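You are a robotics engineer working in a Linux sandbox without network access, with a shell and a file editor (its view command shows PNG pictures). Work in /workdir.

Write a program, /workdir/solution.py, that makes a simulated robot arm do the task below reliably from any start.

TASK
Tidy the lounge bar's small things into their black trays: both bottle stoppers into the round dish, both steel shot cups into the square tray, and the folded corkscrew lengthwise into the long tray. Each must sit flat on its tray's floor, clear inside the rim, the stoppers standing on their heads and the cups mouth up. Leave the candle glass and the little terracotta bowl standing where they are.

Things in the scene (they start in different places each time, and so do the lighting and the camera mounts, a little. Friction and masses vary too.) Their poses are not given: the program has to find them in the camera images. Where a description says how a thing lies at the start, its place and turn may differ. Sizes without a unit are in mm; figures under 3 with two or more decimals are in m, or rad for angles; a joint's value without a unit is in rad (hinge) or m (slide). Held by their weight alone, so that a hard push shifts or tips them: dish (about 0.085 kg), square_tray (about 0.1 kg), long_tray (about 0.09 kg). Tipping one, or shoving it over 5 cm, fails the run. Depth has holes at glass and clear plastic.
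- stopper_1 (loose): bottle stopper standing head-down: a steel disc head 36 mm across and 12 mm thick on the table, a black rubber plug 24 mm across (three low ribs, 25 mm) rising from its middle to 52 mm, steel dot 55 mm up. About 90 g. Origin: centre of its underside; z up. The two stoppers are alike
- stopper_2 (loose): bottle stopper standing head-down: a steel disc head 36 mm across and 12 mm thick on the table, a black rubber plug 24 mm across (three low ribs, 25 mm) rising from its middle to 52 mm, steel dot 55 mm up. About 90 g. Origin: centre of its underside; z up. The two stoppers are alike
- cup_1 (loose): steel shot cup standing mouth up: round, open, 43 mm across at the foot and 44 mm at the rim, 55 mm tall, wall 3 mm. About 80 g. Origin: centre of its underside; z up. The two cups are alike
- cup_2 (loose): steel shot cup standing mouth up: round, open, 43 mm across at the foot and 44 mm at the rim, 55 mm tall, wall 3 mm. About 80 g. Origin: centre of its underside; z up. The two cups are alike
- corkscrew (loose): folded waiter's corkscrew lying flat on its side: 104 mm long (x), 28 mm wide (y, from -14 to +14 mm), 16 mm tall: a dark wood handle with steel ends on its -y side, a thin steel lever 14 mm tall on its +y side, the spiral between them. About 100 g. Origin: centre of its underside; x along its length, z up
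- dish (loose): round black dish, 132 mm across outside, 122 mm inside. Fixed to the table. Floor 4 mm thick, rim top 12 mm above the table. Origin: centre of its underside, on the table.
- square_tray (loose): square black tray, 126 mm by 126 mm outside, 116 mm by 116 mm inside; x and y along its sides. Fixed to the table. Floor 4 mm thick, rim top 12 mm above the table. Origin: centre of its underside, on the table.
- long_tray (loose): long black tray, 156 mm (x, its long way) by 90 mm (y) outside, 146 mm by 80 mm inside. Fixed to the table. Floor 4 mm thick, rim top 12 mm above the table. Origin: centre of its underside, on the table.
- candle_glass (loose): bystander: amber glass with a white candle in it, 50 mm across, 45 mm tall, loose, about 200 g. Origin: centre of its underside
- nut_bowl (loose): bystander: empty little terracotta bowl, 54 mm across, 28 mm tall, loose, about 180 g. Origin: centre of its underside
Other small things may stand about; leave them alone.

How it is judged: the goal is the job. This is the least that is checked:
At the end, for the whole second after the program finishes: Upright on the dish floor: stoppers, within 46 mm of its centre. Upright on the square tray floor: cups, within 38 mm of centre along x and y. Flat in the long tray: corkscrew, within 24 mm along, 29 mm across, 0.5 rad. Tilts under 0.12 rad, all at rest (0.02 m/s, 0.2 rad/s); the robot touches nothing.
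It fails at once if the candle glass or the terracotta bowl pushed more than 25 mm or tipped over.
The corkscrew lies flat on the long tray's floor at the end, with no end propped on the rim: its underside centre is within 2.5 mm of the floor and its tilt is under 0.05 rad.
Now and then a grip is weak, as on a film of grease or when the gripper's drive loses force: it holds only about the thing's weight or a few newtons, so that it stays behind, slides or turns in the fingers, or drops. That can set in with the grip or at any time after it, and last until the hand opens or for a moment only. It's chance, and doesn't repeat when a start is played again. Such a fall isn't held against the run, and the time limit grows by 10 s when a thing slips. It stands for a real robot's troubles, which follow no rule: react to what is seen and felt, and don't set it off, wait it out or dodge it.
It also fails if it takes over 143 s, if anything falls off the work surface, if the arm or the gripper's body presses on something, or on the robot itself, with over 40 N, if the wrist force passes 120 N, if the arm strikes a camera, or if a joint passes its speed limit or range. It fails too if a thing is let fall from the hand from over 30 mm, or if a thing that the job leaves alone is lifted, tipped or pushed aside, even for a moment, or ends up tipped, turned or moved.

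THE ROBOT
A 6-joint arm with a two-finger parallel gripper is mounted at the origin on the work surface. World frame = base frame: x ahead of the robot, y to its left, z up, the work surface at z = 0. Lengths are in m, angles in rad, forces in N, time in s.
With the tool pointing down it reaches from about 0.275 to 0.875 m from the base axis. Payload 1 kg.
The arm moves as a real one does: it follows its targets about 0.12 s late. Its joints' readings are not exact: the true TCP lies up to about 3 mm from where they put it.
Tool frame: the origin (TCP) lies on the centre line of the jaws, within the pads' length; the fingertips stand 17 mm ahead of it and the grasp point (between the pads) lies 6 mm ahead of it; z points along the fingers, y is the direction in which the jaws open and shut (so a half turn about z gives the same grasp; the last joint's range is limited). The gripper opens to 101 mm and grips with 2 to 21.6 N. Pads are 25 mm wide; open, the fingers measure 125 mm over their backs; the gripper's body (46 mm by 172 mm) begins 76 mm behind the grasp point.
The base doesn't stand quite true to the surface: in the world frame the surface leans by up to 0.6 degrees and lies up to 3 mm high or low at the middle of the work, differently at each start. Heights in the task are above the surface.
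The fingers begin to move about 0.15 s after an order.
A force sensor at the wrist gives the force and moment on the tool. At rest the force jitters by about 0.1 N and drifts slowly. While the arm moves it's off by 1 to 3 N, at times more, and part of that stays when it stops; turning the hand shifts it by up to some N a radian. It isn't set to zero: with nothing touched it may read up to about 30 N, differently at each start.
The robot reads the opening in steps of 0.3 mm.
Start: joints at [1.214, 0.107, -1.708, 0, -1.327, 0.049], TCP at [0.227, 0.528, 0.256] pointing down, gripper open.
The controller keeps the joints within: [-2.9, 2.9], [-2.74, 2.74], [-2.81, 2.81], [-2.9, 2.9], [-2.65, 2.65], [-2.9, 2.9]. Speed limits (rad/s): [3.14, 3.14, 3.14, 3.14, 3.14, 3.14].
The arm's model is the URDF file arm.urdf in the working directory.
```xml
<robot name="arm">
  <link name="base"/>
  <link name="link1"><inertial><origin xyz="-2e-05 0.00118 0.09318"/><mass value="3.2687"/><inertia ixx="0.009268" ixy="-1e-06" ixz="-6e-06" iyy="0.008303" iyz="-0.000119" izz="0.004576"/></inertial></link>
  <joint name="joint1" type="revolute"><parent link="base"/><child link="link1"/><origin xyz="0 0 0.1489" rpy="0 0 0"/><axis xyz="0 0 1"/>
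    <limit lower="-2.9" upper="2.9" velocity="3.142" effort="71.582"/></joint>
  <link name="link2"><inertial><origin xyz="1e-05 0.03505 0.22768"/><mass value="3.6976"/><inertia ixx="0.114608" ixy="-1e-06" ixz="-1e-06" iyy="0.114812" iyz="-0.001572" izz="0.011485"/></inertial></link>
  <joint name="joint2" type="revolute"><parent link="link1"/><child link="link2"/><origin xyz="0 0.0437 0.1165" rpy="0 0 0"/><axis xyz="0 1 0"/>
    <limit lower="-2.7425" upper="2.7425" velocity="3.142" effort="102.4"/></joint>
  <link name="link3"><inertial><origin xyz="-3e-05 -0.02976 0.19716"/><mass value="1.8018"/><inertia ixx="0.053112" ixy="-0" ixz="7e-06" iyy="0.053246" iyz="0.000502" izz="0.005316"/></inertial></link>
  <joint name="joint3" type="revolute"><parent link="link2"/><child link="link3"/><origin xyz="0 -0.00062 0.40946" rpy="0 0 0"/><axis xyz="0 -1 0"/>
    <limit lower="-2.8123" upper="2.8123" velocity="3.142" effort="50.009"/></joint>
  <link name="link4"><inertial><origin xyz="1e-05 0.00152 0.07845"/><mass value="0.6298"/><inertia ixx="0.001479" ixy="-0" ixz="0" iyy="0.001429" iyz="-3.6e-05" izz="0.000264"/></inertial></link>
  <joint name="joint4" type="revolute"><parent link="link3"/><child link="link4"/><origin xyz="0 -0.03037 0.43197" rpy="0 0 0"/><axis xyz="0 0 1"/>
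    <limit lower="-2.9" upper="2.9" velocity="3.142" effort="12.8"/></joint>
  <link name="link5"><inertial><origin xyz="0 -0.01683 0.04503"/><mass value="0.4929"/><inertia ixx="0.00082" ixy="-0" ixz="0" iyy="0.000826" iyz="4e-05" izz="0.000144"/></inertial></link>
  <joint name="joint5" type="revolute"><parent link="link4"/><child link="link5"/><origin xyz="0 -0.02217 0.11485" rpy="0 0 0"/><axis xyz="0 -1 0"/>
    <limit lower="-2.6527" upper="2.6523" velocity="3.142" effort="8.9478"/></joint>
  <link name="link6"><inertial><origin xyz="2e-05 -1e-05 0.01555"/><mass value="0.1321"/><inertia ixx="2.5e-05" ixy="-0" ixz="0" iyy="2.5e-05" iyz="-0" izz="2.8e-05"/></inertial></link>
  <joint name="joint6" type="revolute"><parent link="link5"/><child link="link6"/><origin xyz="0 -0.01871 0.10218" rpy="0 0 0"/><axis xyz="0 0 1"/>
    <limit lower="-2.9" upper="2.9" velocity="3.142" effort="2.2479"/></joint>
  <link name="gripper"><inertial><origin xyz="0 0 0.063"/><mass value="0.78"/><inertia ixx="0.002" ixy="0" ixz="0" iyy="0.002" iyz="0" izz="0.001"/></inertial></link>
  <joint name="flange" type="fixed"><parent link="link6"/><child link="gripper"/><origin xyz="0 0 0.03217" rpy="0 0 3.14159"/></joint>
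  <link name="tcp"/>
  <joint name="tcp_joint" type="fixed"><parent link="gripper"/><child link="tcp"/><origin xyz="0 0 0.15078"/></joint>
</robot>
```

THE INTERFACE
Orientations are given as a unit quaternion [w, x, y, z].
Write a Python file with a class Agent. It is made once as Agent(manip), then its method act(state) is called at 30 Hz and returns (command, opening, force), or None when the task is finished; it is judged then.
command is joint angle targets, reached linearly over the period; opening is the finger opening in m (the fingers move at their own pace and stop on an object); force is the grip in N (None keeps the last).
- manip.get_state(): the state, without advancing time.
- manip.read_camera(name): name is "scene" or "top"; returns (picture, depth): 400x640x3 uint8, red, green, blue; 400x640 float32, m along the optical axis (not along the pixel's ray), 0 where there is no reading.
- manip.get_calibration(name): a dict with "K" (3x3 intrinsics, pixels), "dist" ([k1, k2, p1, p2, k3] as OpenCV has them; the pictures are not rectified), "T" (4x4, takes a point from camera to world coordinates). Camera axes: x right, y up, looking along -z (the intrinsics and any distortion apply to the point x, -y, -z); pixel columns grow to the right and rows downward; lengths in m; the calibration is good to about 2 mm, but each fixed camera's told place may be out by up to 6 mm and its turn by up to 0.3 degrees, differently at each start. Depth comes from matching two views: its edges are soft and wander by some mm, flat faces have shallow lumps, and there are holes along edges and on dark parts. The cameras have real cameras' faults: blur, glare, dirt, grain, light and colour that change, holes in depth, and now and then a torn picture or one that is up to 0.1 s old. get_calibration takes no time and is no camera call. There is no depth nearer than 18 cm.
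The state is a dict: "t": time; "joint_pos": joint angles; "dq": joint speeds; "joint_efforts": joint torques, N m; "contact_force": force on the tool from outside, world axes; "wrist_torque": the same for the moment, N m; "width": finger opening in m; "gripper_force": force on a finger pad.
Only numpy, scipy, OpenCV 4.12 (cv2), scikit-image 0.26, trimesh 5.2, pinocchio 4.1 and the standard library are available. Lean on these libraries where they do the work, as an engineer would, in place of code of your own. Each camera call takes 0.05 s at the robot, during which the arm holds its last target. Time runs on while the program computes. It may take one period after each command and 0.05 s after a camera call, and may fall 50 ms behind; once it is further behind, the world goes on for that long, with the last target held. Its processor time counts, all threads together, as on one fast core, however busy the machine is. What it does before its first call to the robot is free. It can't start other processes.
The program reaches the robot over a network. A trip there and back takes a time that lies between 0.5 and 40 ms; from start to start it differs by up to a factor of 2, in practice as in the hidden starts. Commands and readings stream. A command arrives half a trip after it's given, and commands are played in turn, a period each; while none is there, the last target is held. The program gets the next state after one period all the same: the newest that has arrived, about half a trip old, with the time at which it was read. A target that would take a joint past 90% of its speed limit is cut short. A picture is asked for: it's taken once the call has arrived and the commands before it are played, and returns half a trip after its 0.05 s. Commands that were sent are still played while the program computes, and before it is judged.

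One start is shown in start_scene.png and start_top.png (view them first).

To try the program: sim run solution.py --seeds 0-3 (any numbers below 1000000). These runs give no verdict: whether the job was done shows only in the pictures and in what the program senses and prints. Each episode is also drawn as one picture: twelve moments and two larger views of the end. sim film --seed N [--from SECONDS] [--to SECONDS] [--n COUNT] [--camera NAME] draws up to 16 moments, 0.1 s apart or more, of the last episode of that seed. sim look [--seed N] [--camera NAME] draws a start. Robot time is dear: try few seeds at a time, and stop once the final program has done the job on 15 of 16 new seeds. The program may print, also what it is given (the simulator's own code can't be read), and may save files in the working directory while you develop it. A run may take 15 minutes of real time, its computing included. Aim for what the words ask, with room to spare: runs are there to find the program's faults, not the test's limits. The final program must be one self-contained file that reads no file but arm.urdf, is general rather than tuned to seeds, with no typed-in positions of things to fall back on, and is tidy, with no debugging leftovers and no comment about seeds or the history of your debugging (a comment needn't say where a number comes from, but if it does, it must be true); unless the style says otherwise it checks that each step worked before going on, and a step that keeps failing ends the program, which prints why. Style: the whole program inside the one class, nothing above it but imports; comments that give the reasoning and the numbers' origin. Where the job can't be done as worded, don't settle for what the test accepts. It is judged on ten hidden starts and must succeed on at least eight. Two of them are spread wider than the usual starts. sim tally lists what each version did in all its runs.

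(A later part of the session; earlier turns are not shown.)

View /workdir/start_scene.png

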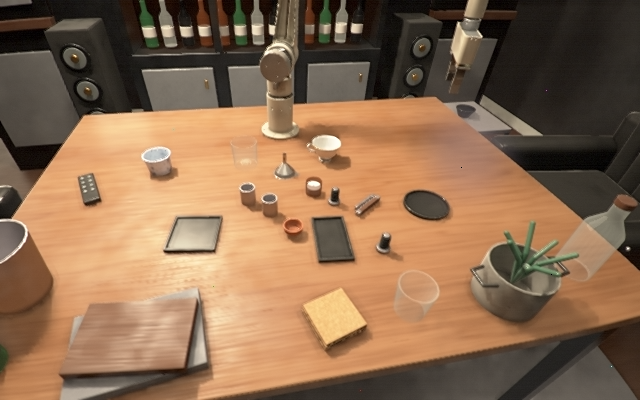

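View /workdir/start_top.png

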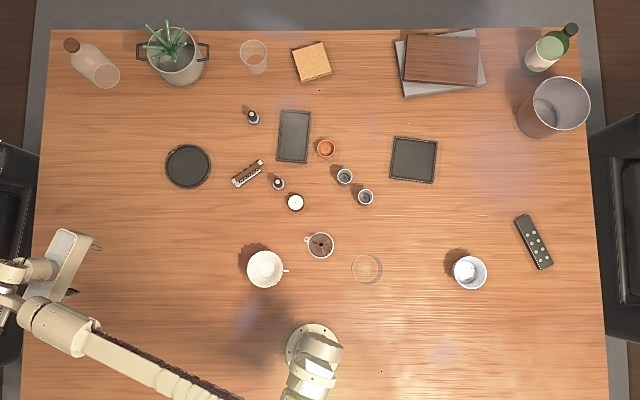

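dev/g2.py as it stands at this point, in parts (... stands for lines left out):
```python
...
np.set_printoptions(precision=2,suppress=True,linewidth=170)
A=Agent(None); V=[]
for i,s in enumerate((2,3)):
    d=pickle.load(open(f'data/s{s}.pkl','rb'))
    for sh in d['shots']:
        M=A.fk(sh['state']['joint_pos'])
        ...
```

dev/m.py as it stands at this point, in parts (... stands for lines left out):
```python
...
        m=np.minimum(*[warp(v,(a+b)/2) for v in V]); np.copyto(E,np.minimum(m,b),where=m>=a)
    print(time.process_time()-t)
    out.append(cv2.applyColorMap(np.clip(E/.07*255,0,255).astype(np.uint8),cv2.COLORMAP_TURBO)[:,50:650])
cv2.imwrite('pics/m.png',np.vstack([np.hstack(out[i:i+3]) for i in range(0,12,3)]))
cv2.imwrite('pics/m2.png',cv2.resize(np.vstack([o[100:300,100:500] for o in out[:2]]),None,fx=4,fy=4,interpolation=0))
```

```bash
cd /workdir; cat > solution.py <<'E'
from collections import deque
from itertools import product
from types import SimpleNamespace

import cv2
import numpy as np
import pinocchio as pin
from scipy.optimize import least_squares
from scipy.special import ndtr
from skimage.transform import estimate_transform


class Agent:
    """Puts the stoppers, the cups and the corkscrew into their trays.

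    Each round the arm swings out of view, both depth cameras are merged into a height
    map, and one thing that is not yet home is moved. Nothing is assumed about how the
    last round went, so whatever slipped is simply found and taken again. Only depth is
    used: glare turns the black trays pale, and the steel mirrors the table.

    Everything is planned in the table frame: the world as the scene camera sees it,
    levelled so that z is the height above the surface. The robot's place in that frame
    comes from looking at its hand. A pose is (x, y, z, yaw, tilt) of the grasp point; the
    jaws shut at right angles to the yaw direction and tilt turns the hand about their
    axis. Units are m, rad, N and s. Steps that take time are generators that yield once
    per control period.
    """

    class Retry(Exception):
        """A step went wrong in a way that a new look and a new try can mend."""

    class Stop(Exception):
        """The job cannot go on."""

    DT = 1 / 30
    TIME_LIMIT = 143.0

    # Sizes from the task. Half sizes are of the outline seen from above; grip is the width
    # between the pads. grip_z puts the fingertips 10 mm over a rim or a stopper's head and
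    # the pads above the centre of mass, or 3 mm over the table for the flat corkscrew.
    # hang is how far under the grasp point a thing can reach if it slides or swings down.
    KINDS = {
        "stopper": SimpleNamespace(count=2, tray="dish", half=(0.018, 0.018), round=True,
                                   grip=0.025, grip_z=0.033, hang=0.066),
        "cup": SimpleNamespace(count=2, tray="square tray", half=(0.022, 0.022), round=True,
                               grip=0.044, grip_z=0.033, hang=0.066),
        "corkscrew": SimpleNamespace(count=1, tray="long tray", half=(0.052, 0.014), round=False,
                                     grip=0.028, grip_z=0.014, hang=0.056),
    }
    TRAYS = {
        "dish": SimpleNamespace(half=(0.066, 0.066), round=True),
        "square tray": SimpleNamespace(half=(0.063, 0.063), round=False),
        "long tray": SimpleNamespace(half=(0.078, 0.045), round=False),
    }
    FLOOR, RIM, WALL = 0.004, 0.012, 0.005
    TALL = 0.055  # cups and stoppers alike

    # The hand, from the task, measured from the grasp point.
    GRASP_AHEAD, TIP, BODY_BACK = 0.006, 0.011, 0.076
    PAD_HALF, FINGER, BODY_HALF = 0.0125, 0.012, (0.023, 0.086)
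    GRIP = 20.0  # near the gripper's most: steel, wood and rubber all bear it

    # The map spans the arm's reach ahead of the base, in cells a little finer than a pixel.
    CELL, ORIGIN, SHAPE = 0.002, np.array([0.10, -0.70]), (400, 700)
    BLUR = 0.003  # depth edges are smeared over about one pixel, which is 3 mm

    def __init__(self, manip):
        self.manip = manip
        self.model = pin.buildModelFromUrdf("arm.urdf")
        self.data = self.model.createData()
        self.tcp = self.model.getFrameId("tcp")
        self.grid = self.ORIGIN + self.CELL * np.moveaxis(np.indices(self.SHAPE), 0, -1)
        self.templates = self._make_templates()
        self.cameras = {name: self._make_camera(name) for name in ("scene", "top")}
        self.base = pin.SE3.Identity()  # the robot's base in the table frame
        self.trays = {}                 # name: (x, y, yaw)
        self.obstacles = None           # map of heights to keep clear of
        self.bystanders = None          # map of the cells taken by things to leave alone
        self.state = self.q = self.pose = self.home = None
        self.opening, self.force = 0.1, self.GRIP
        self.held_width = None
        self.forces = deque(maxlen=15)
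        self.job = self._run()

    def act(self, state):
        self.state = state
        self.forces.append(np.array(state["contact_force"]))
        try:
            next(self.job)
        except StopIteration:
            return None
        return self.q.copy(), self.opening, self.force

    # ------------------------------------------------------------------ the job

    def _run(self):
        self.q = np.array(self.state["joint_pos"])
        try:
            yield from self._tidy()
            print("Done: all five things are seen in their trays.")
        except (self.Stop, self.Retry) as why:
            print(f"Stopped: {why}.")

    def _tidy(self):
        tries = dict.fromkeys(self.KINDS, 0)
        while True:
            things = yield from self._survey()
            left = [thing for thing in things if not self._is_done(thing, things)]
            if not left:
                return
            if self.pose is None:
                self.pose = self._pose_of(self.q)
                self.home = self.pose.copy()
                yield from self._show_hand(np.mean([t.at[:2] for t in things], axis=0))
            plan = self._choose(left)
            kind = plan.thing.kind
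            tries[kind] += 1
            # Four spare tries: more slips than chance is likely to bring on one kind.
            if tries[kind] > self.KINDS[kind].count + 4:
                raise self.Stop(f"a {kind} is still not home after {tries[kind] - 1} tries")
            try:
                yield from self._pick(plan)
                yield from self._place(plan)
            except self.Retry as why:
                print(f"{self.state['t']:.1f} s, {kind}: {why}; looking again.")
            self.held_width = None
            yield from self._park()

    def _survey(self):
        """Looks until all trays and all five things are seen; a dropped one may still roll."""
        for _ in range(4):
            try:
                return self._look()
            except self.Retry as why:
                reason = str(why)
                print(f"{self.state['t']:.1f} s: {reason}.")
                yield from self._wait(0.5)
        raise self.Stop(reason)

    def _is_inside(self, thing):
        """Whether it stands in its tray, clear of the rim by twice the 2 mm we see to."""
        kind = self.KINDS[thing.kind]
        cells = self.grid[self._near(thing.at, 0.06)].reshape(-1, 2)
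        cells = cells[self._outline(kind, thing.at, cells) < 0]
        edge = self._outline(self.TRAYS[kind.tray], self.trays[kind.tray], cells).max()
        return not thing.fallen and edge < -self.WALL - 0.004

    def _is_done(self, thing, things):
        """A thing that dropped into its tray may stay if it leaves room for its twin."""
        if not self._is_inside(thing):
            return False
        if all(self._is_inside(other) for other in things if other.kind == thing.kind):
            return True
        room = max(np.linalg.norm(slot - thing.at[:2]) for slot in self._slots(thing.kind))
        return room > 2 * self.KINDS[thing.kind].half[0] + 0.008

    def _show_hand(self, xy):
        """Turns a corner of the hand to the scene camera, so that three faces fix its place."""
        yaw = self._bearing(self.cameras["scene"].T[:2, 3] - xy) + np.pi / 4
        yield from self._travel(np.r_[xy, 0.15, yaw, 0], 0.06, 0.6)
        yield from self._find_hand()

    def _pick(self, plan):
        kind = self.KINDS[plan.thing.kind]
        self.opening, self.force = plan.opening, self.GRIP
        yield from self._travel(self._at_height(plan.grasp, 0.11), 0.05, 0.55)
        # The joints' errors change with the arm's shape, so the hand is found anew here.
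        yield from self._find_hand()
        if (yield from self._move(plan.grasp, 0.06, guard=6.0)):
            raise self.Retry("the fingers met something on the way down")
        yield from self._wait(0.15)
        yield from self._set_jaws(0.0)
        width = self.state["width"]
        if abs(width - kind.grip) > 0.006:
            yield from self._set_jaws(plan.opening)
            raise self.Retry(f"the jaws stopped at {width * 1000:.0f} mm")
        self.held_width = width

    def _place(self, plan):
        kind = self.KINDS[plan.thing.kind]
        # The mean speed of 0.18 m/s peaks at 0.34, under the 0.5 m/s or so at which a
        # dropped cup has the energy to go over its own edge.
        floor = plan.drop[2]
        yield from self._travel(self._at_height(plan.drop, floor + 0.04), kind.hang, 0.18)
        yield from self._wait(0.15)
        # Heights are known to about 2 mm; the last 5 mm are felt for.
        touched = yield from self._move(self._at_height(plan.drop, floor + 0.005), 0.04, guard=4.0)
        if touched:
            # It hangs low or askew. In a light grip the floor pushes it straight.
            print(f"{self.state['t']:.1f} s, {plan.thing.kind}: it touched down early.")
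            self.force = 3.0
            yield from self._wait(0.3)
        touched = yield from self._move(self._at_height(plan.drop, floor - 0.007), 0.01,
                                        guard=8.0 if touched else 3.0, steady=True)
        if not touched:
            print(f"{self.state['t']:.1f} s, {plan.thing.kind}: no floor was felt.")
        yield from self._wait(0.15)
        self.held_width = None
        yield from self._set_jaws(plan.release)
        if self.state["width"] < plan.release - 0.004:
            raise self.Retry("the jaws did not open fully")

    def _park(self):
        """Rises and swings to the start pose or its mirror image, out of both cameras' way."""
        yield from self._move(self._at_height(self.pose, max(self.pose[2], 0.11)), 0.13)
        home = self.home.copy()
        home[1] = np.copysign(home[1], self.pose[1])
        home[3:] = self._bearing(home), 0
        yield from self._travel(home, 0.05, 0.55)
        yield from self._wait(0.1)

    # ----------------------------------------------------------------- geometry

    @staticmethod
    def _bearing(v):
        return np.arctan2(v[1], v[0])

    @staticmethod
    def _heading(angle):
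        return np.array([np.cos(angle), np.sin(angle)])

    @staticmethod
    def _at_height(pose, z):
        return np.r_[pose[:2], z, pose[3:]]

    @staticmethod
    def _local(at, points):
        """Points in the frame of something that lies at (x, y, yaw)."""
        c, s = np.cos(at[2]), np.sin(at[2])
        return (points - at[:2]) @ np.array([[c, -s], [s, c]])

    def _outline(self, shape, at, points):
        """Distance of points from a round or oblong outline, negative inside."""
        p = self._local(np.asarray(at), points)
        if shape.round:
            return np.linalg.norm(p, axis=-1) - shape.half[0]
        return (np.abs(p) - shape.half).max(axis=-1)

    def _covers(self, thing, points):
        """Which points belong to a thing, with 10 mm to spare for its smeared edge."""
        shape = self.KINDS[thing.kind]
        if thing.fallen:
            shape = SimpleNamespace(half=(self.TALL / 2, shape.half[1]), round=False)
        return self._outline(shape, thing.at, points) < 0.010

    def _cell(self, xy):
        """Row and column in the map; points beyond it fall on its border."""
        index = np.rint((xy - self.ORIGIN) / self.CELL).astype(int)
        return tuple(np.clip(index, 0, np.array(self.SHAPE) - 1).T)

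    def _near(self, at, radius):
        """The square of the map around a place."""
        low, high = self._cell(at[:2] - radius), self._cell(at[:2] + radius)
        return slice(low[0], high[0] + 1), slice(low[1], high[1] + 1)

    # ------------------------------------------------------------------ cameras

    def _make_camera(self, name):
        cal = self.manip.get_calibration(name)
        K, dist = np.array(cal["K"], float), np.array(cal["dist"], float)
        project = K @ np.diag([1.0, -1.0, -1.0])
        row, column = np.indices((400, 640))
        return SimpleNamespace(
            name=name, T=np.array(cal["T"], float), project=project, depth=None,
            rays=np.dstack([column, row, np.ones_like(row)]) @ np.linalg.inv(project).T,
            maps=cv2.initUndistortRectifyMap(K, dist, None, K, (640, 400), cv2.CV_32FC1))

    def _shoot(self, camera, count):
        """Takes rectified depth, NaN in holes. The median removes grain, tears and old frames."""
        stack = np.sort([self.manip.read_camera(camera.name)[1] for _ in range(count)], axis=0)
        holes = np.minimum((stack == 0).sum(axis=0), count - 1)
        middle = np.stack([holes + count - 1, holes + count]) // 2
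        depth = np.take_along_axis(stack, middle, axis=0).mean(axis=0)
        depth[depth == 0] = np.nan
        camera.depth = cv2.remap(depth, *camera.maps, cv2.INTER_LINEAR, borderValue=np.nan)

    @staticmethod
    def _cloud(camera):
        return cv2.transform(camera.rays * camera.depth[..., None], camera.T[:3])

    def _surface(self, camera):
        """Points on real faces. Where depth jumps over 8 mm a pixel, it is an edge's smear."""
        return self._cloud(camera)[np.hypot(*np.gradient(camera.depth)) < 0.008]

    def _level(self, camera):
        """Fits the table, moves the camera so that it is z = 0, and returns that move."""
        p = self._cloud(camera)[::4, ::4].reshape(-1, 3)
        p = p[(np.abs(p[:, 2]) < 0.03) & (p[:, 0] > 0.3) & (np.hypot(p[:, 0], p[:, 1]) < 0.8)]
        A = np.c_[p[:, :2], np.ones(len(p))]
        a, b, c = least_squares(lambda x: A @ x - p[:, 2], [0, 0, np.median(p[:, 2])],
                                loss="cauchy", f_scale=0.002).x
        turn = pin.Quaternion.FromTwoVectors(np.array([-a, -b, 1]), np.array([0, 0, 1.0])).matrix()
        move = pin.SE3(turn, turn @ [0, 0, -c])
        camera.T = move.homogeneous @ camera.T
        return move

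    def _heights(self, camera):
        """The height seen at each pixel. A hole beside something raised (an edge, the candle's
        glass: up to 8 pixels) is as high as that; any other may be glass of any height."""
        z = self._cloud(camera)[..., 2].astype(np.float32)
        hole = np.isnan(z)
        beside = cv2.dilate(np.nan_to_num(z), np.ones((17, 17), np.uint8))
        z[hole] = np.where(beside > 0.025, beside, 0.3)[hole]
        return z

    def _slice(self, camera, heights, z):
        """For each map cell, the height seen along the ray through that cell at height z."""
        cell_to_point = np.array([[0, self.CELL, self.ORIGIN[0]], [self.CELL, 0, self.ORIGIN[1]],
                                  [0, 0, z], [0, 0, 1]])
        warp = camera.project @ np.linalg.inv(camera.T)[:3] @ cell_to_point
        return cv2.warpPerspective(heights, warp, self.SHAPE[::-1], borderValue=0.3,
                                   flags=cv2.INTER_LINEAR | cv2.WARP_INVERSE_MAP)

    def _carve(self, heights, top):
        """Height map of what neither camera sees through and that is joined to the table."""
        levels = np.r_[np.arange(-0.003, 0.066, 0.003), np.arange(0.07, 0.25, 0.015)]
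        levels = levels[levels <= top]
        relief = np.zeros(self.SHAPE, np.float32)
        solid = np.ones(self.SHAPE, bool)
        for low, high in zip(levels.tolist(), levels[1:].tolist()):
            seen = np.minimum(*(self._slice(camera, heights[name], (low + high) / 2)
                                for name, camera in self.cameras.items()))
            borne = cv2.dilate(solid.view(np.uint8), np.ones((5, 5), np.uint8)).view(bool)
            solid = borne & (seen >= low)
            np.copyto(relief, np.minimum(seen, high), where=solid)
        return relief

    def _find_hand(self):
        """Shifts the base so that the gripper's body lies where the scene camera sees it.
        This cancels the camera's error (up to 10 mm) and the joints' (3 mm) together."""
        # The housing is a box with rounded corners; these sizes were fitted to depth
        # pictures of it. Its top is the flange, 150.8 mm behind the TCP in the URDF.
        half, corner, top = np.array([0.0215, 0.084]), 0.0117, -0.1508 - self.GRASP_AHEAD

        def distance(p):
            q = np.abs(p[:, :2]) - half + corner
            side = np.linalg.norm(np.maximum(q, 0), axis=1) + np.minimum(q.max(axis=1), 0)
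            return np.maximum(side - corner, top - p[:, 2])

        camera = self.cameras["scene"]
        for _ in range(3):
            yield from self._wait(0.3)
            self._shoot(camera, 3)
            hand = self._forward(np.array(self.manip.get_state()["joint_pos"]))
            p = (self._surface(camera) - hand.translation) @ hand.rotation
            p = p[np.abs(p).max(axis=1) < 0.2]
            # Leave out the finger slides below the housing and the wrist on top of it.
            p = p[(distance(p) < 0.018) & (p[:, 2] < -self.BODY_BACK - 0.02)
                  & ((np.abs(p[:, 1]) > 0.035) | (p[:, 2] > top + 0.016))]
            if len(p) < 200:
                continue
            # The last three residuals hold still any direction that no visible face fixes.
            fit = least_squares(lambda d: np.r_[distance(p - d), 0.5 * d], np.zeros(3),
                                loss="soft_l1", f_scale=0.001)
            if np.mean(np.abs(fit.fun) < 0.002) > 0.7:
                shift = hand.rotation @ fit.x
                self.base = pin.SE3(np.eye(3), shift) * self.base
                self.pose[:3] += shift
                return
        raise self.Retry("the hand is not seen where its joints put it")

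    # ----------------------------------------------------------- finding things

    def _tray_profile(self, shape, at, points):
        """A tray's heights as the cameras see them, blurred."""
        edge = self._outline(shape, at, points)
        return (self.RIM * ndtr(-edge / self.BLUR)
                - (self.RIM - self.FLOOR) * ndtr(-(edge + self.WALL) / self.BLUR))

    def _thing_profile(self, kind, fallen, p):
        """A thing's heights at points of its own frame. A fallen one has its top towards +x."""
        x, y = p[..., 0], p[..., 1]
        r = np.hypot(x, y)

        def barrel(radius, axis_z):
            rise = np.sqrt(np.maximum(radius ** 2 - y ** 2, 0))
            return (axis_z + rise) * (rise > 0) * (np.abs(x) < self.TALL / 2)

        if kind == "corkscrew":  # 13 mm: handle, lever and the gap between them run together
            return 0.013 * (np.abs(x) < 0.052) * (np.abs(y) < 0.014)
        if kind == "cup" and fallen:
            return barrel(0.022, 0.022)
        if kind == "cup":  # the slanting views see only part of the way into it
            return (r < 0.022) * np.where(r < 0.013, 0.02, self.TALL)
        if fallen:  # it rests on the edge of its head and the end of its plug
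            return np.where(x < 0.012 - self.TALL / 2, barrel(0.018, 0.018), barrel(0.0125, 0.015))
        return np.where(r < 0.0125, 0.053, 0.012 * (r < 0.018))

    def _make_templates(self):
        """For each shape, a list of (yaw, height picture) with a border of bare table."""
        def window(radius):
            n = int(radius / self.CELL)
            return self.CELL * (np.moveaxis(np.indices((2 * n + 1, 2 * n + 1)), 0, -1) - n)

        templates = {}
        for name, shape in self.TRAYS.items():
            span = 1 if shape.round else 90 if shape.half[0] == shape.half[1] else 180
            points = window(np.hypot(*shape.half) + 0.015)
            templates[name] = [(yaw, self._ridges(self._tray_profile(shape, (0, 0, yaw), points)))
                               for yaw in np.radians(np.arange(0, span, 6))]
        for kind, fallen, span, radius in (("stopper", False, 1, 0.026), ("cup", False, 1, 0.03),
                                           ("corkscrew", False, 180, 0.062),
                                           ("stopper", True, 360, 0.042), ("cup", True, 180, 0.042)):
            templates[kind, fallen] = []
            for yaw in np.radians(np.arange(0, span, 10)):
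                sharp = self._thing_profile(kind, fallen, self._local(np.r_[0, 0, yaw], window(radius)))
                soft = cv2.GaussianBlur(sharp.astype(np.float32), None, self.BLUR / self.CELL)
                templates[kind, fallen].append((yaw, soft))
        return templates

    @staticmethod
    def _ridges(relief):
        """Keeps thin lines such as rims and drops the depth's broad lumps."""
        relief = relief.astype(np.float32)
        return relief - cv2.GaussianBlur(relief, None, 5)

    def _is_low(self, relief):
        """The cells that are 6 mm or more from anything higher than a rim."""
        return cv2.dilate(relief, np.ones((7, 7), np.uint8)) < self.RIM + 0.004

    def _search_tray(self, name, relief):
        ridges = self._ridges(np.minimum(relief, self.RIM)) * self._is_low(relief)
        best = (-np.inf, None)
        for yaw, template in self.templates[name]:
            match = cv2.filter2D(ridges, -1, template) / np.sum(template ** 2)
            _, score, _, (column, row) = cv2.minMaxLoc(match)
            if score > best[0]:
                best = score, np.r_[self.grid[row, column], yaw]
        if best[0] < 0.45:
            raise self.Retry(f"the {name} is not seen")
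        return best[1]

    def _fit_tray(self, name, guess, view):
        """Refines a tray's (x, y, yaw) in one camera's view of the rims."""
        shape, near = self.TRAYS[name], self._near(guess, 0.11)
        use = self._is_low(view[near]) & (np.abs(self._outline(shape, guess, self.grid[near])) < 0.022)
        points, z = self.grid[near][use], view[near][use]
        if len(z) < 500:
            raise self.Retry(f"the {name} is hidden")
        # The rim is thin, so the fit starts from the best of a grid of shifts.
        starts = [guess + (dx, dy, 0) for dx, dy in product(np.linspace(-0.018, 0.018, 7), repeat=2)]
        start = min(starts, key=lambda at: np.var(self._tray_profile(shape, at, points[::3]) - z[::3]))
        return least_squares(lambda x: self._tray_profile(shape, x[:3], points) + x[3] - z,
                             np.r_[start, 0], x_scale=[1, 1, 15, 1], loss="soft_l1",
                             f_scale=0.002, ftol=1e-5).x[:3]

    def _find_trays(self, heights):
        """Finds the trays in each view, and by them lines the top camera up with the other."""
        guesses = self.trays
        if not guesses:
            relief = self._carve(heights, 0.025)
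            guesses = {name: self._search_tray(name, relief) for name in self.TRAYS}
        self.trays, fits = {}, {}
        for name, camera in self.cameras.items():
            view = self._slice(camera, heights[name], (self.FLOOR + self.RIM) / 2)
            fits[name] = np.array([self._fit_tray(tray, at, view) for tray, at in guesses.items()])
        move = estimate_transform("euclidean", fits["top"][:, :2], fits["scene"][:, :2])
        moved = np.c_[move(fits["top"][:, :2]), fits["top"][:, 2] + move.rotation]
        if np.abs(moved - fits["scene"])[:, :2].max() > 0.006:
            raise self.Retry("the cameras disagree about the trays")
        top = self.cameras["top"]
        top.T[[0, 1, 3]] = move.params @ top.T[[0, 1, 3]]
        self.trays = dict(zip(guesses, (moved + fits["scene"]) / 2))

    def _candidates(self, kind, fallen, relief, spots):
        """The best match of a shape near each spot. Its misfit is the squared difference in
        height over the shape and a border of 6 mm, as a share of what bare table would give."""
        templates = [(yaw, t, cv2.dilate((t > 0.005).astype(np.float32), np.ones((7, 7), np.uint8)))
                     for yaw, t in self.templates[kind, fallen]]
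        reach = len(templates[0][1]) // 2
        padded = np.pad(relief, reach)
        for rows, columns in spots:
            patch = padded[rows.start:rows.stop + 2 * reach, columns.start:columns.stop + 2 * reach]
            misfit = np.array([cv2.matchTemplate(patch, t, cv2.TM_SQDIFF, mask=mask) / np.sum(t ** 2)
                               for _, t, mask in templates])
            cells = self.grid[rows, columns]
            for _ in range(self.KINDS[kind].count):
                turn, row, column = np.unravel_index(misfit.argmin(), misfit.shape)
                thing = SimpleNamespace(kind=kind, fallen=fallen, misfit=misfit[turn, row, column],
                                        at=np.r_[cells[row, column], templates[turn][0]])
                yield thing
                misfit[:, self._covers(thing, cells)] = np.inf

    def _find_things(self, relief):
        """Matches every shape to every raised spot and hands the spots out, best fit first."""
        raised = cv2.medianBlur(relief, 3) > 0.008
        raised &= np.abs(np.linalg.norm(self.grid, axis=-1) - 0.575) < 0.3  # the arm's reach
        shapes = [(kind, False) for kind in self.KINDS]
        if self.bystanders is not None:
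            raised &= ~self.bystanders
            shapes += [("stopper", True), ("cup", True)]
        boxes = cv2.connectedComponentsWithStats(raised.view(np.uint8))[2][1:]
        # From a plug's cross-section up to all five things in one heap, in cells.
        spots = [(slice(row, row + rows), slice(column, column + columns))
                 for column, row, columns, rows, area in boxes if 80 < area < 3000]
        found = [thing for shape in shapes for thing in self._candidates(*shape, relief, spots)]
        self.found = found
        things = []
        for thing in sorted(found, key=lambda t: t.misfit):
            wanted = sum(t.kind == thing.kind for t in things) < self.KINDS[thing.kind].count
            taken = any(self._covers(t, thing.at[:2]) for t in things)
            if wanted and not taken and thing.misfit < 0.35:
                things.append(thing)
        for name, kind in self.KINDS.items():
            if sum(t.kind == name for t in things) < kind.count:
                raise self.Retry(f"a {name} is not seen")
        return things

    def _refine(self, thing, relief, points):
        """Improves on the template's 2 mm and 10 degree steps."""
        kind = self.KINDS[thing.kind]
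        if kind.round and not thing.fallen:
            # A circle through the wall as the scene camera sees it, which also sees the hand.
            p = points[(points[:, 2] > 0.022) & (points[:, 2] < 0.048), :2]
            p = p[np.linalg.norm(p - thing.at[:2], axis=1) < kind.grip / 2 + 0.006]
            p = p[(p - thing.at[:2]) @ (self.cameras["scene"].T[:2, 3] - thing.at[:2]) > 0]
            if len(p) > 25:
                centre = least_squares(lambda c: np.linalg.norm(p - c, axis=1) - kind.grip / 2,
                                       thing.at[:2], loss="soft_l1", f_scale=0.001).x
                thing.d = centre - thing.at[:2]
                thing.at[:2] = (thing.at[:2] + centre) / 2
        elif not kind.round:
            near = self._near(thing.at, 0.07)
            cells = self.grid[near][self._covers(thing, self.grid[near]) & (relief[near] > 0.006)]
            # The smallest box around it, as the heavier handle side would pull a centroid.
            centre, size, angle = cv2.minAreaRect(cells.astype(np.float32))
            yaw = np.radians(angle) + (np.pi / 2 if size[0] < size[1] else 0)
            thing.d = np.r_[centre - thing.at[:2], np.sin(yaw - thing.at[2]), size]
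            thing.at = np.r_[centre, yaw]

    def _look(self):
        """Updates the trays and the obstacle map, and returns the five things."""
        first = self.bystanders is None
        for camera in self.cameras.values():
            self._shoot(camera, 7 if first else 5)
        if first:
            self._level(self.cameras["top"])
            self.base = self._level(self.cameras["scene"]) * self.base
        heights = {name: self._heights(camera) for name, camera in self.cameras.items()}
        self._find_trays(heights)

        # Carving loses thin walls and stems, so the points seen on them are put back.
        # The parked hand stays above 0.22 m and out of the map.
        relief = self._carve(heights, 0.21)
        points = self._surface(self.cameras["scene"])
        points = points[(points[:, 2] > 0.018) & (points[:, 2] < 0.21)]
        np.maximum.at(relief, self._cell(points[:, :2]), points[:, 2])
        relief[[0, -1]] = relief[:, [0, -1]] = 0
        self.obstacles = np.where(relief > 0.007, relief + 0.003, 0)  # blur lowers thin tops
        for name, at in self.trays.items():
            near = self._near(at, 0.11)
            edge = self._outline(self.TRAYS[name], at, self.grid[near])
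            rim = self.RIM * (np.abs(edge + self.WALL / 2) < self.WALL / 2)
            relief[near] -= self._tray_profile(self.TRAYS[name], at, self.grid[near])
            self.obstacles[near] = np.maximum(self.obstacles[near] * (relief[near] > 0.007), rim)
        self.relief = relief

        things = self._find_things(relief)
        for thing in things:
            self._refine(thing, relief, points)
        if first:
            # Whatever else stands there at the start is never taken for one of ours later.
            others = cv2.medianBlur(relief, 3) > 0.008
            for thing in things:
                near = self._near(thing.at, 0.07)
                others[near] &= ~self._covers(thing, self.grid[near])
            others = cv2.morphologyEx(others.view(np.uint8), cv2.MORPH_OPEN, np.ones((3, 3), np.uint8))
            self.bystanders = cv2.dilate(others, np.ones((5, 5), np.uint8)).view(bool)
        return things

    # ----------------------------------------------------------------- planning

    def _slots(self, kind):
        """Places in a kind's tray. Opposite ones leave about equal gaps to the rim and
        between the twins: 16 and 18 mm for stoppers, 14 and 18 mm for cups on a diagonal."""
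        at = self.trays[self.KINDS[kind].tray]
        radius, count = {"stopper": (0.027, 12), "cup": (0.031, 4), "corkscrew": (0, 1)}[kind]
        return [at[:2] + radius * self._heading(at[2] + np.pi / 4 + 2 * np.pi * i / count)
                for i in range(count)]

    def _around(self, xy, thing):
        """The tops of all that stands within the hand's span of xy, but for the thing itself."""
        near = self._near(xy, 0.15)
        points = np.dstack([self.grid[near], self.obstacles[near]])[self.obstacles[near] > 0]
        return points[~self._covers(thing, points[:, :2])]

    def _clearance(self, pose, opening, points):
        """Least sideways gap between the hand, lowered straight to pose, and whatever
        reaches to within 4 mm under it. More than 20 mm is worth nothing."""
        p = self._local(pose[[0, 1, 3]], points[:, :2])
        turn = self._rotation(0, pose[4])
        gap = 0.02
        # Fingers (with all between them), then the body, which is 81 mm tall.
        for half_x, half_y, front, back in (
                (self.PAD_HALF, opening / 2 + self.FINGER, self.TIP, -self.BODY_BACK),
                (*self.BODY_HALF, -self.BODY_BACK, -self.BODY_BACK - 0.081)):
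            x, _, z = turn @ np.array(list(product((-half_x, half_x), (0,), (front, back)))).T
            high = p[points[:, 2] > pose[2] + z.min() - 0.004]
            outside = np.abs(high - (x.mean(), 0)) - (np.ptp(x) / 2, half_y)
            gap = outside.max(axis=1).min(initial=gap)
        return gap

    def _facing(self, xy, yaw, period=np.pi):
        """The yaw, give or take whole periods, that leaves the last joint nearest its middle."""
        return yaw - period * np.round((yaw - self._bearing(xy)) / period)

    def _grasps(self, thing):
        """Yields (pose, cost); a cost is in m of clearance that it is worth giving up."""
        kind, xy, axis = self.KINDS[thing.kind], thing.at[:2], thing.at[2]
        if thing.fallen:
            # The hand leans 45 degrees towards the thing's top here and 45 degrees the other
            # way at the tray, which stands it up. Leaning pads need 17 mm under the grasp point.
            xy = xy + (kind.grip_z + 0.005 - self.TALL / 2) * self._heading(axis)
            for turn, tilt in ((0, np.pi / 4), (np.pi, -np.pi / 4)):
                yaw = self._facing(xy, axis + turn, 2 * np.pi)
                yield np.r_[xy, max(kind.half[0], 0.02), yaw, tilt], 0.001 * abs(yaw - self._bearing(xy))
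        elif kind.round:
            for turn in np.radians(np.arange(-90, 90, 10)):
                yield np.r_[xy, kind.grip_z, self._bearing(xy) + turn, 0], 0.001 * abs(turn)
        else:
            for along in (0, -0.008, 0.008, -0.016, 0.016, -0.024, 0.024):
                yield (np.r_[xy + along * self._heading(axis), kind.grip_z, self._facing(xy, axis), 0],
                       0.3 * abs(along))

    def _drops(self, thing, grasp, slot):
        """Yields (pose, cost) for setting the thing down; the less the hand turns the better."""
        kind = self.KINDS[thing.kind]
        z = self.FLOOR + kind.grip_z + (0.005 if thing.fallen else 0)
        if kind.round:
            yaws = self._bearing(slot) + np.radians(np.arange(-135, 136, 15))
        else:
            yaws = self._facing(slot, self.trays[kind.tray][2]) + np.pi * np.arange(-1, 2)
        for yaw in yaws:
            yield np.r_[slot, z, yaw, -grasp[4]], 0.002 * abs(yaw - grasp[3])

    def _best_pose(self, options, opening, points, enough):
        """The reachable option with the most clearance for its cost, and that clearance."""
        rated = [(pose, self._clearance(pose, opening, points), cost) for pose, cost in options]
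        for pose, gap, _ in sorted(rated, key=lambda r: r[2] - min(r[1], enough)):
            if self._can_reach(pose):
                return pose, gap
        return None, -np.inf

    def _plan(self, thing):
        kind = self.KINDS[thing.kind]
        grasp, room = self._best_pose(self._grasps(thing), kind.grip,
                                      self._around(thing.at[:2], thing), 0.02 if kind.round else 0.012)
        if grasp is None:
            return None
        # The room beside the thing is shared between the two sides of each finger.
        opening = kind.grip + np.clip(room, 0.008, 0.02)

        tray = self.trays[kind.tray][:2]
        points = self._around(tray, thing)
        high = points[points[:, 2] > self.RIM + 0.001, :2]
        sight = self._heading(self._bearing(self.cameras["scene"].T[:2, 3] - tray))

        def merit(slot):
            """Far from what is in the tray, and not in line with its twin for the camera."""
            gap = np.linalg.norm(high - slot, axis=1).min(initial=0.05)
            return gap - 0.05 * abs((slot - tray) @ sight)

        slot = max(self._slots(thing.kind), key=merit)
        release = kind.grip + 0.012  # the fingers then span 64 mm of the long tray's 80
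        drop, gap = self._best_pose(self._drops(thing, grasp, slot), release, points, 0.02)
        if drop is None:
            return None
        return SimpleNamespace(thing=thing, grasp=grasp, opening=opening, drop=drop, release=release,
                               room=min(room, 2 * gap, 2 * (merit(slot) - kind.half[1])))

    def _choose(self, things):
        """Things with 12 mm of room go first, which frees the tight ones; shortest trip first."""
        plans = [plan for plan in map(self._plan, things) if plan and plan.room > 0.002]
        if not plans:
            raise self.Stop(f"no room or no reach to move a {things[0].kind} without a knock")
        return max(plans, key=lambda p: (min(p.room, 0.012), -np.linalg.norm((p.drop - p.grasp)[:2])))

    # ------------------------------------------------------------------- moving

    @staticmethod
    def _rotation(yaw, tilt):
        """A positive tilt leans the hand's body towards the yaw direction."""
        return pin.rpy.rpyToMatrix(np.pi, float(tilt), float(yaw))

    def _forward(self, q):
        """The grasp point's frame in the table frame."""
        pin.framesForwardKinematics(self.model, self.data, q)
        return self.base * self.data.oMf[self.tcp] * pin.SE3(np.eye(3), np.r_[0, 0, self.GRASP_AHEAD])

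    def _pose_of(self, q):
        hand = self._forward(q)
        _, tilt, yaw = pin.rpy.matrixToRpy(hand.rotation)
        return np.r_[hand.translation, yaw, tilt]

    def _inverse(self, pose, q):
        """Damped Newton steps from q; None if out of reach or within 0.05 rad of a limit."""
        goal = pin.SE3(self._rotation(*pose[3:]), pose[:3])
        goal = self.base.inverse() * goal * pin.SE3(np.eye(3), np.r_[0, 0, -self.GRASP_AHEAD])
        for _ in range(60):
            pin.framesForwardKinematics(self.model, self.data, q)
            error = pin.log6(self.data.oMf[self.tcp].actInv(goal)).vector
            if np.abs(error).max() < 1e-5:
                return q if np.all(np.abs(q) < self.model.upperPositionLimit - 0.05) else None
            J = pin.computeFrameJacobian(self.model, self.data, q, self.tcp, pin.LOCAL)
            step = np.linalg.solve(J.T @ J + 1e-5 * np.eye(6), J.T @ error)
            q = q + step * min(1, 0.3 / np.abs(step).max())
        return None

    def _can_reach(self, pose):
        """Whether pose and the hover above it can be had with the wrist bent by 0.3 rad or
        more; a straight wrist would have to spin its other two joints."""
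        bearing = self._bearing(pose)
        guess = np.array([bearing, 0.3, -1.7, 0, -1.2, bearing - pose[3]])  # elbow up, as at the start
        shapes = [self._inverse(p, guess) for p in (pose, self._at_height(pose, 0.13))]
        return all(q is not None and q[4] < -0.3 and abs(q[5]) < 2.6 for q in shapes)

    def _path(self, goal, share, bulge=0.0):
        """Poses at the given shares of the way to goal, on an arc about the base, which keeps
        within the ring that the arm reaches. bulge widens or narrows the arc's middle."""
        start, end = (np.r_[np.hypot(*p[:2]), self._bearing(p), p[2:]] for p in (self.pose, goal))
        polar = start + np.outer(share, end - start)
        radius = polar[:, 0] + 4 * bulge * share * (1 - share)
        return np.c_[(radius * self._heading(polar[:, 1])).T, polar[:, 2:]]

    def _joint_path(self, poses):
        path = [self.q]
        for pose in poses:
            path.append(self._inverse(pose, path[-1]))
            if path[-1] is None:
                raise self.Stop("a move would leave the arm's reach")
        return np.array(path)

    def _travel(self, goal, hang, speed):
        """Rises, crosses and sinks to goal, staying hang above all that is on the way. It goes
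        round tall things rather than over them, so that a drop is short and hits nothing."""
        share = np.linspace(0, 1, 40)
        routes = []
        for bulge in np.linspace(-0.18, 0.18, 13):
            xy = self._path(goal, share, bulge)[:, :2]
            radius = np.linalg.norm(xy, axis=1)
            ends = radius[[0, -1]]
            if radius.min() < min(0.33, *ends) or radius.max() > max(0.78, *ends):
                continue
            # The fingers and their load need 55 mm around them, the body 100 mm but higher up.
            height = max(max(self.obstacles[self._near(p, 0.055)].max() + hang,
                             self.obstacles[self._near(p, 0.1)].max() - 0.02) for p in xy)
            length = np.linalg.norm(np.diff(xy, axis=0), axis=1).sum()
            routes.append((length + 4 * height, max(height, self.RIM + hang), bulge))
        _, height, bulge = min(routes)
        if self.pose[2] < height:
            yield from self._move(self._at_height(self.pose, height), speed / 2)
        yield from self._move(self._at_height(goal, max(height, goal[2])), speed, bulge)
        if goal[2] < height:
            yield from self._move(goal, speed / 2)

    def _move(self, goal, speed, bulge=0.0, guard=None, steady=False):
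        """Moves at a mean speed, with least jerk unless steady. With a guard it stops and
        returns True once the upward force has grown by that much within half a second."""
        poses = self._path(goal, np.linspace(0, 1, 21), bulge)
        length = np.linalg.norm(np.diff(poses[:, :3], axis=0), axis=1).sum()
        sweep = 20 * np.abs(np.diff(self._joint_path(poses)[1:], axis=0)).max()
        # Least jerk peaks at 1.875 times the mean: 1.15 rad/s stays under 70% of the limit.
        # The root keeps the acceleration under 3 m/s^2.
        seconds = max(length / speed, sweep / 1.15, np.sqrt(2 * length), 0.2)
        share = np.linspace(0, 1, int(seconds / self.DT) + 2)[1:]
        if not steady:
            share = share ** 3 * (10 - 15 * share + 6 * share ** 2)
        poses = self._path(goal, share, bulge)
        for self.pose, self.q in zip(poses, self._joint_path(poses)[1:]):
            yield from self._wait(self.DT)
            if guard and self.forces[-1][2] - np.median([f[2] for f in self.forces][:8]) > guard:
                # The arm lags its targets: fall back to where it is, to take the load off.
                z = self._forward(np.array(self.state["joint_pos"])).translation[2]
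                self.pose = self._at_height(self.pose, z)
                self.q = self._joint_path([self.pose])[-1]
                return True
        return False

    def _wait(self, seconds):
        """Lets time pass. Jaws that close by 8 mm more have lost what they held."""
        for _ in range(round(seconds / self.DT)):
            yield
            if self.held_width and self.state["width"] < self.held_width - 0.008:
                raise self.Retry("it slipped out of the fingers")

    def _set_jaws(self, opening):
        """Waits out the fingers' delay of 0.15 s, then until they stand still."""
        self.opening = opening
        yield from self._wait(0.3)
        for _ in range(15):
            before = self.state["width"]
            yield from self._wait(0.1)
            if abs(self.state["width"] - before) < 0.0005:
                return
E
cat > dev/off.py <<'E'
import sys,pickle,time,numpy as np,cv2
sys.path.insert(0,'.')
from solution import Agent
np.set_printoptions(precision=1,suppress=True,linewidth=170)
class M:
    def __init__(s,d): s.d=d; s.i=0
    def get_calibration(s,c): return s.d[c]['cal']
    def read_camera(s,c): s.i+=1; f=s.d[c]['fr']; return f[s.i%len(f)]
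def draw(A,th):
    im=cv2.applyColorMap(np.clip(A.relief/.07*255,0,255).astype(np.uint8),cv2.COLORMAP_TURBO)
    for n,at in A.trays.items(): im[abs(A._outline(A.TRAYS[n],at,A.grid))<.001]=255
    for t in th:
        m=A._covers(t,A.grid).astype(np.uint8); im[m>cv2.erode(m,None)]={'cup':(0,255,0),'stopper':(255,0,255),'corkscrew':(0,255,255)}[t.kind]
    return im[50:370,50:650]
if __name__=='__main__':
  out=[]
  for s in range(12):
    A=Agent(M(pickle.load(open(f'data/s{s}.pkl','rb')))); t=time.process_time(); T0=A.cameras['top'].T.copy()
    try: th=A._look()
    except A.Retry as e: print(e); th=[]
    t1=time.process_time()
    print('seed',s,'%.2f'%(t1-t))
    for x in th:
        p=A._plan(x); print('  ',x.kind,'%.3f'%x.misfit,x.at*1e3,getattr(x,'d',np.zeros(0))*1e3,'room %.1f'%(p.room*1e3))
    t2=time.process_time()
    print('   rivals',[(f.kind,round(float(f.misfit),2),(f.at[:2]*1e3).round()) for f in sorted(A.found,key=lambda f:f.misfit) if not any(f is x for x in th)][:3])
    out.append(draw(A,th)); t3=time.process_time()
    th=A._look(); print('   2nd %.2f plan %.2f'%(time.process_time()-t3,t2-t1),[(f.kind,f.fallen,round(float(f.misfit),2)) for f in sorted(A.found,key=lambda f:f.misfit) if not any(f is x for x in th)][:3])
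  cv2.imwrite('pics/m.png',np.vstack([np.hstack(out[i:i+3]) for i in range(0,12,3)]))
  cv2.imwrite('pics/m2.png',cv2.resize(np.vstack([o[70:270,100:500] for o in out[:2]]),None,fx=4,fy=4,interpolation=0))
E
OMP_NUM_THREADS=1 OPENBLAS_NUM_THREADS=1 python dev/off.py
```

View /workdir/pics/m.png

```text
seed 0 1.97
   stopper 0.037 [525.6 132.3   0. ] [-0.9  0.5] room 20.0
   stopper 0.047 [ 473.7 -103.9    0. ] [-0.5  0.3] room 20.0
   corkscrew 0.140 [ 472.1   96.2 1876.7] [  0.1   2.2 -43.2  32.  108. ] room 16.1
   cup 0.200 [633.7 -61.6   0. ] [-0.6  0.8] room 20.0
   cup 0.241 [588.5 258.9   0. ] [-3.  -2.2] room 20.0
   rivals [('cup', 0.24, array([290., -24.])), ('cup', 0.31, array([404., 202.])), ('cup', 0.35, array([804.,  20.]))]
   2nd 0.93 plan 0.04 [('stopper', True, 0.38), ('cup', True, 0.39), ('cup', True, 0.39)]
seed 1 1.72
   stopper 0.049 [705.2 -93.7   0. ] [-1.6  0.5] room 20.0
   stopper 0.056 [ 521.9 -270.2    0. ] [-0.1 -0.5] room 20.0
   corkscrew 0.135 [ 486.4  -84.4 2717.4] [ -1.6   1.6 -75.1  30.  111.1] room 17.5
   cup 0.205 [665.5 224.4   0. ] [-1.1  0.7] room 20.0
   cup 0.225 [287.2 -22.6   0. ] [-5.6  2.8] room 16.8
   rivals [('cup', 0.25, array([504., 254.])), ('cup', 0.27, array([440.,  54.])), ('cup', 0.35, array([824., -34.]))]
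   2nd 0.97 plan 0.03 [('cup', False, 0.22), ('stopper', True, 0.3), ('stopper', True, 0.39)]
seed 2 1.94
   stopper 0.038 [621.1  77.2   0. ] [-1.9 -1.6] room 20.0
   stopper 0.073 [538.9 197.    0. ] [-2.2  2. ] room 20.0
   corkscrew 0.170 [ 429.6   -7.4 1325.8] [ -0.4   0.6 -70.4 105.7  33. ] room 16.0
   cup 0.206 [ 534.  -308.8    0. ] [-0.1  2.4] room 20.0
   cup 0.231 [280.7 -20.2   0. ] [-10.6  -0.3] room 12.8
   rivals [('cup', 0.3, array([ 450., -132.])), ('cup', 0.32, array([ 582., -208.])), ('cup', 0.35, array([818., -30.]))]
   2nd 0.92 plan 0.04 [('cup', False, 0.23), ('stopper', True, 0.36), ('cup', True, 0.37)]
seed 3 1.85
   stopper 0.050 [ 665.3 -172.9    0. ] [-1.5 -1.8] room 20.0
   stopper 0.058 [528.4 108.5   0. ] [-3.1  1. ] room 20.0
   corkscrew 0.247 [ 544.8 -127.2 1288.2] [  -3.2   -1.2 -107.8  106.3   29.9] room 16.2
   cup 0.252 [282.3 -24.7   0. ] [-7.4  2.6] room 20.0
   cup 0.297 [441.6  64.6   0. ] [-0.9  1.1] room 20.0
   rivals [('cup', 0.32, array([608., 142.])), ('cup', 0.34, array([502., -20.])), ('cup', 0.36, array([872., -16.]))]
   2nd 1.02 plan 0.04 [('cup', False, 0.25), ('stopper', True, 0.31), ('stopper', True, 0.4)]
seed 4 2.10
   stopper 0.049 [ 663.7 -238.1    0. ] [-0.6 -0.2] room 20.0
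   stopper 0.068 [438.9 -96.3   0. ] [ 1.9 -0.5] room 20.0
   corkscrew 0.110 [ 699.6  122.8 1687.9] [  1.6   0.8 -57.4  31.4 108.4] room 8.3
   cup 0.215 [279.2 -24.1   0. ] [-5.5 -0.2] room 20.0
   cup 0.250 [399.  197.5   0. ] [-1.9 -1.1] room 20.0
   rivals [('cup', 0.28, array([450., 100.])), ('cup', 0.33, array([ 602., -222.])), ('cup', 0.36, array([818., -32.]))]
   2nd 0.96 plan 0.05 [('cup', False, 0.21), ('stopper', True, 0.33), ('stopper', True, 0.36)]
seed 5 2.15
   stopper 0.055 [ 416.3 -118.3    0. ] [-3.5 -0.7] room 20.0
   stopper 0.064 [547.2 234.6   0. ] [-1.5  1.1] room 20.0
   corkscrew 0.173 [ 691.8  -63.5 1605.3] [  -2.2   -1.5 -139.6   30.5  102.1] room 16.1
   cup 0.216 [283.7 -28.7   0. ] [-8.5 -1.4] room 20.0
   cup 0.282 [532. -74.   0.] [] room 10.9
   rivals [('cup', 0.3, array([502.,  88.])), ('cup', 0.31, array([ 490., -160.])), ('cup', 0.36, array([858.,  34.]))]
   2nd 1.00 plan 0.04 [('cup', False, 0.21), ('cup', False, 0.28), ('stopper', True, 0.31)]
seed 6 1.76
   stopper 0.054 [502.1  70.9   0. ] [0.2 1.9] room 20.0
   stopper 0.074 [ 504.2 -248.9    0. ] [ 0.3 -1.9] room 20.0
   corkscrew 0.166 [ 422.4   84.2 1508.4] [ -3.6   0.2 -62.4 104.8  31.4] room 16.1
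   cup 0.169 [619. 232.   0.] [-2.1 -0. ] room 20.0
   cup 0.240 [ 527.3 -123.6    0. ] [-1.4  0.7] room 20.0
   rivals [('cup', 0.25, array([290., -28.])), ('cup', 0.31, array([542., 132.])), ('cup', 0.37, array([822., -34.]))]
   2nd 0.97 plan 0.03 [('cup', True, 0.39), ('cup', True, 0.42), ('stopper', False, 0.42)]
seed 7 2.09
   stopper 0.037 [513.6 264.3   0. ] [-0.9  0.6] room 20.0
   stopper 0.067 [476.9  48.6   0. ] [1.8 1.2] room 20.0
   corkscrew 0.143 [ 636.9 -231.6  856.7] [ -1.1   0.4 -16.   99.8  31.3] room 16.0
   cup 0.238 [280.4 -18.    0. ] [-7.2  4. ] room 20.0
   cup 0.239 [ 435.8 -235.     0. ] [-0.4  2. ] room 20.0
   rivals [('cup', 0.26, array([452., 184.])), ('cup', 0.29, array([ 514., -122.])), ('cup', 0.36, array([818., -30.]))]
   2nd 1.02 plan 0.04 [('cup', False, 0.24), ('stopper', True, 0.32), ('stopper', True, 0.39)]
seed 8 2.01
   stopper 0.059 [ 374.5 -248.6    0. ] [1.  2.9] room 20.0
   stopper 0.071 [ 504.2 -157.3    0. ] [0.3 1.3] room 20.0
   corkscrew 0.121 [486.3   4.1 321.8] [  2.3   0.1 -27.3 111.9  30.4] room 16.0
   cup 0.236 [406.5 249.5   0. ] [ 1.  -1.1] room 20.0
   cup 0.251 [515.4 176.    0. ] [-1.2 -0.1] room 20.0
   rivals [('cup', 0.25, array([292., -26.])), ('cup', 0.26, array([482.,  92.])), ('cup', 0.35, array([824., -34.]))]
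   2nd 1.00 plan 0.04 [('stopper', True, 0.34), ('cup', True, 0.36), ('stopper', True, 0.4)]
the long tray is not seen
seed 9 0.89
Traceback (most recent call last):
  File "/workdir/dev/off.py", line 26, in <module>
    print('   rivals',[(f.kind,round(float(f.misfit),2),(f.at[:2]*1e3).round()) for f in sorted(A.found,key=lambda f:f.misfit) if not any(f is x for x in th)][:3])
                                                                                                ^^^^^^^
AttributeError: 'Agent' object has no attribute 'found'
```

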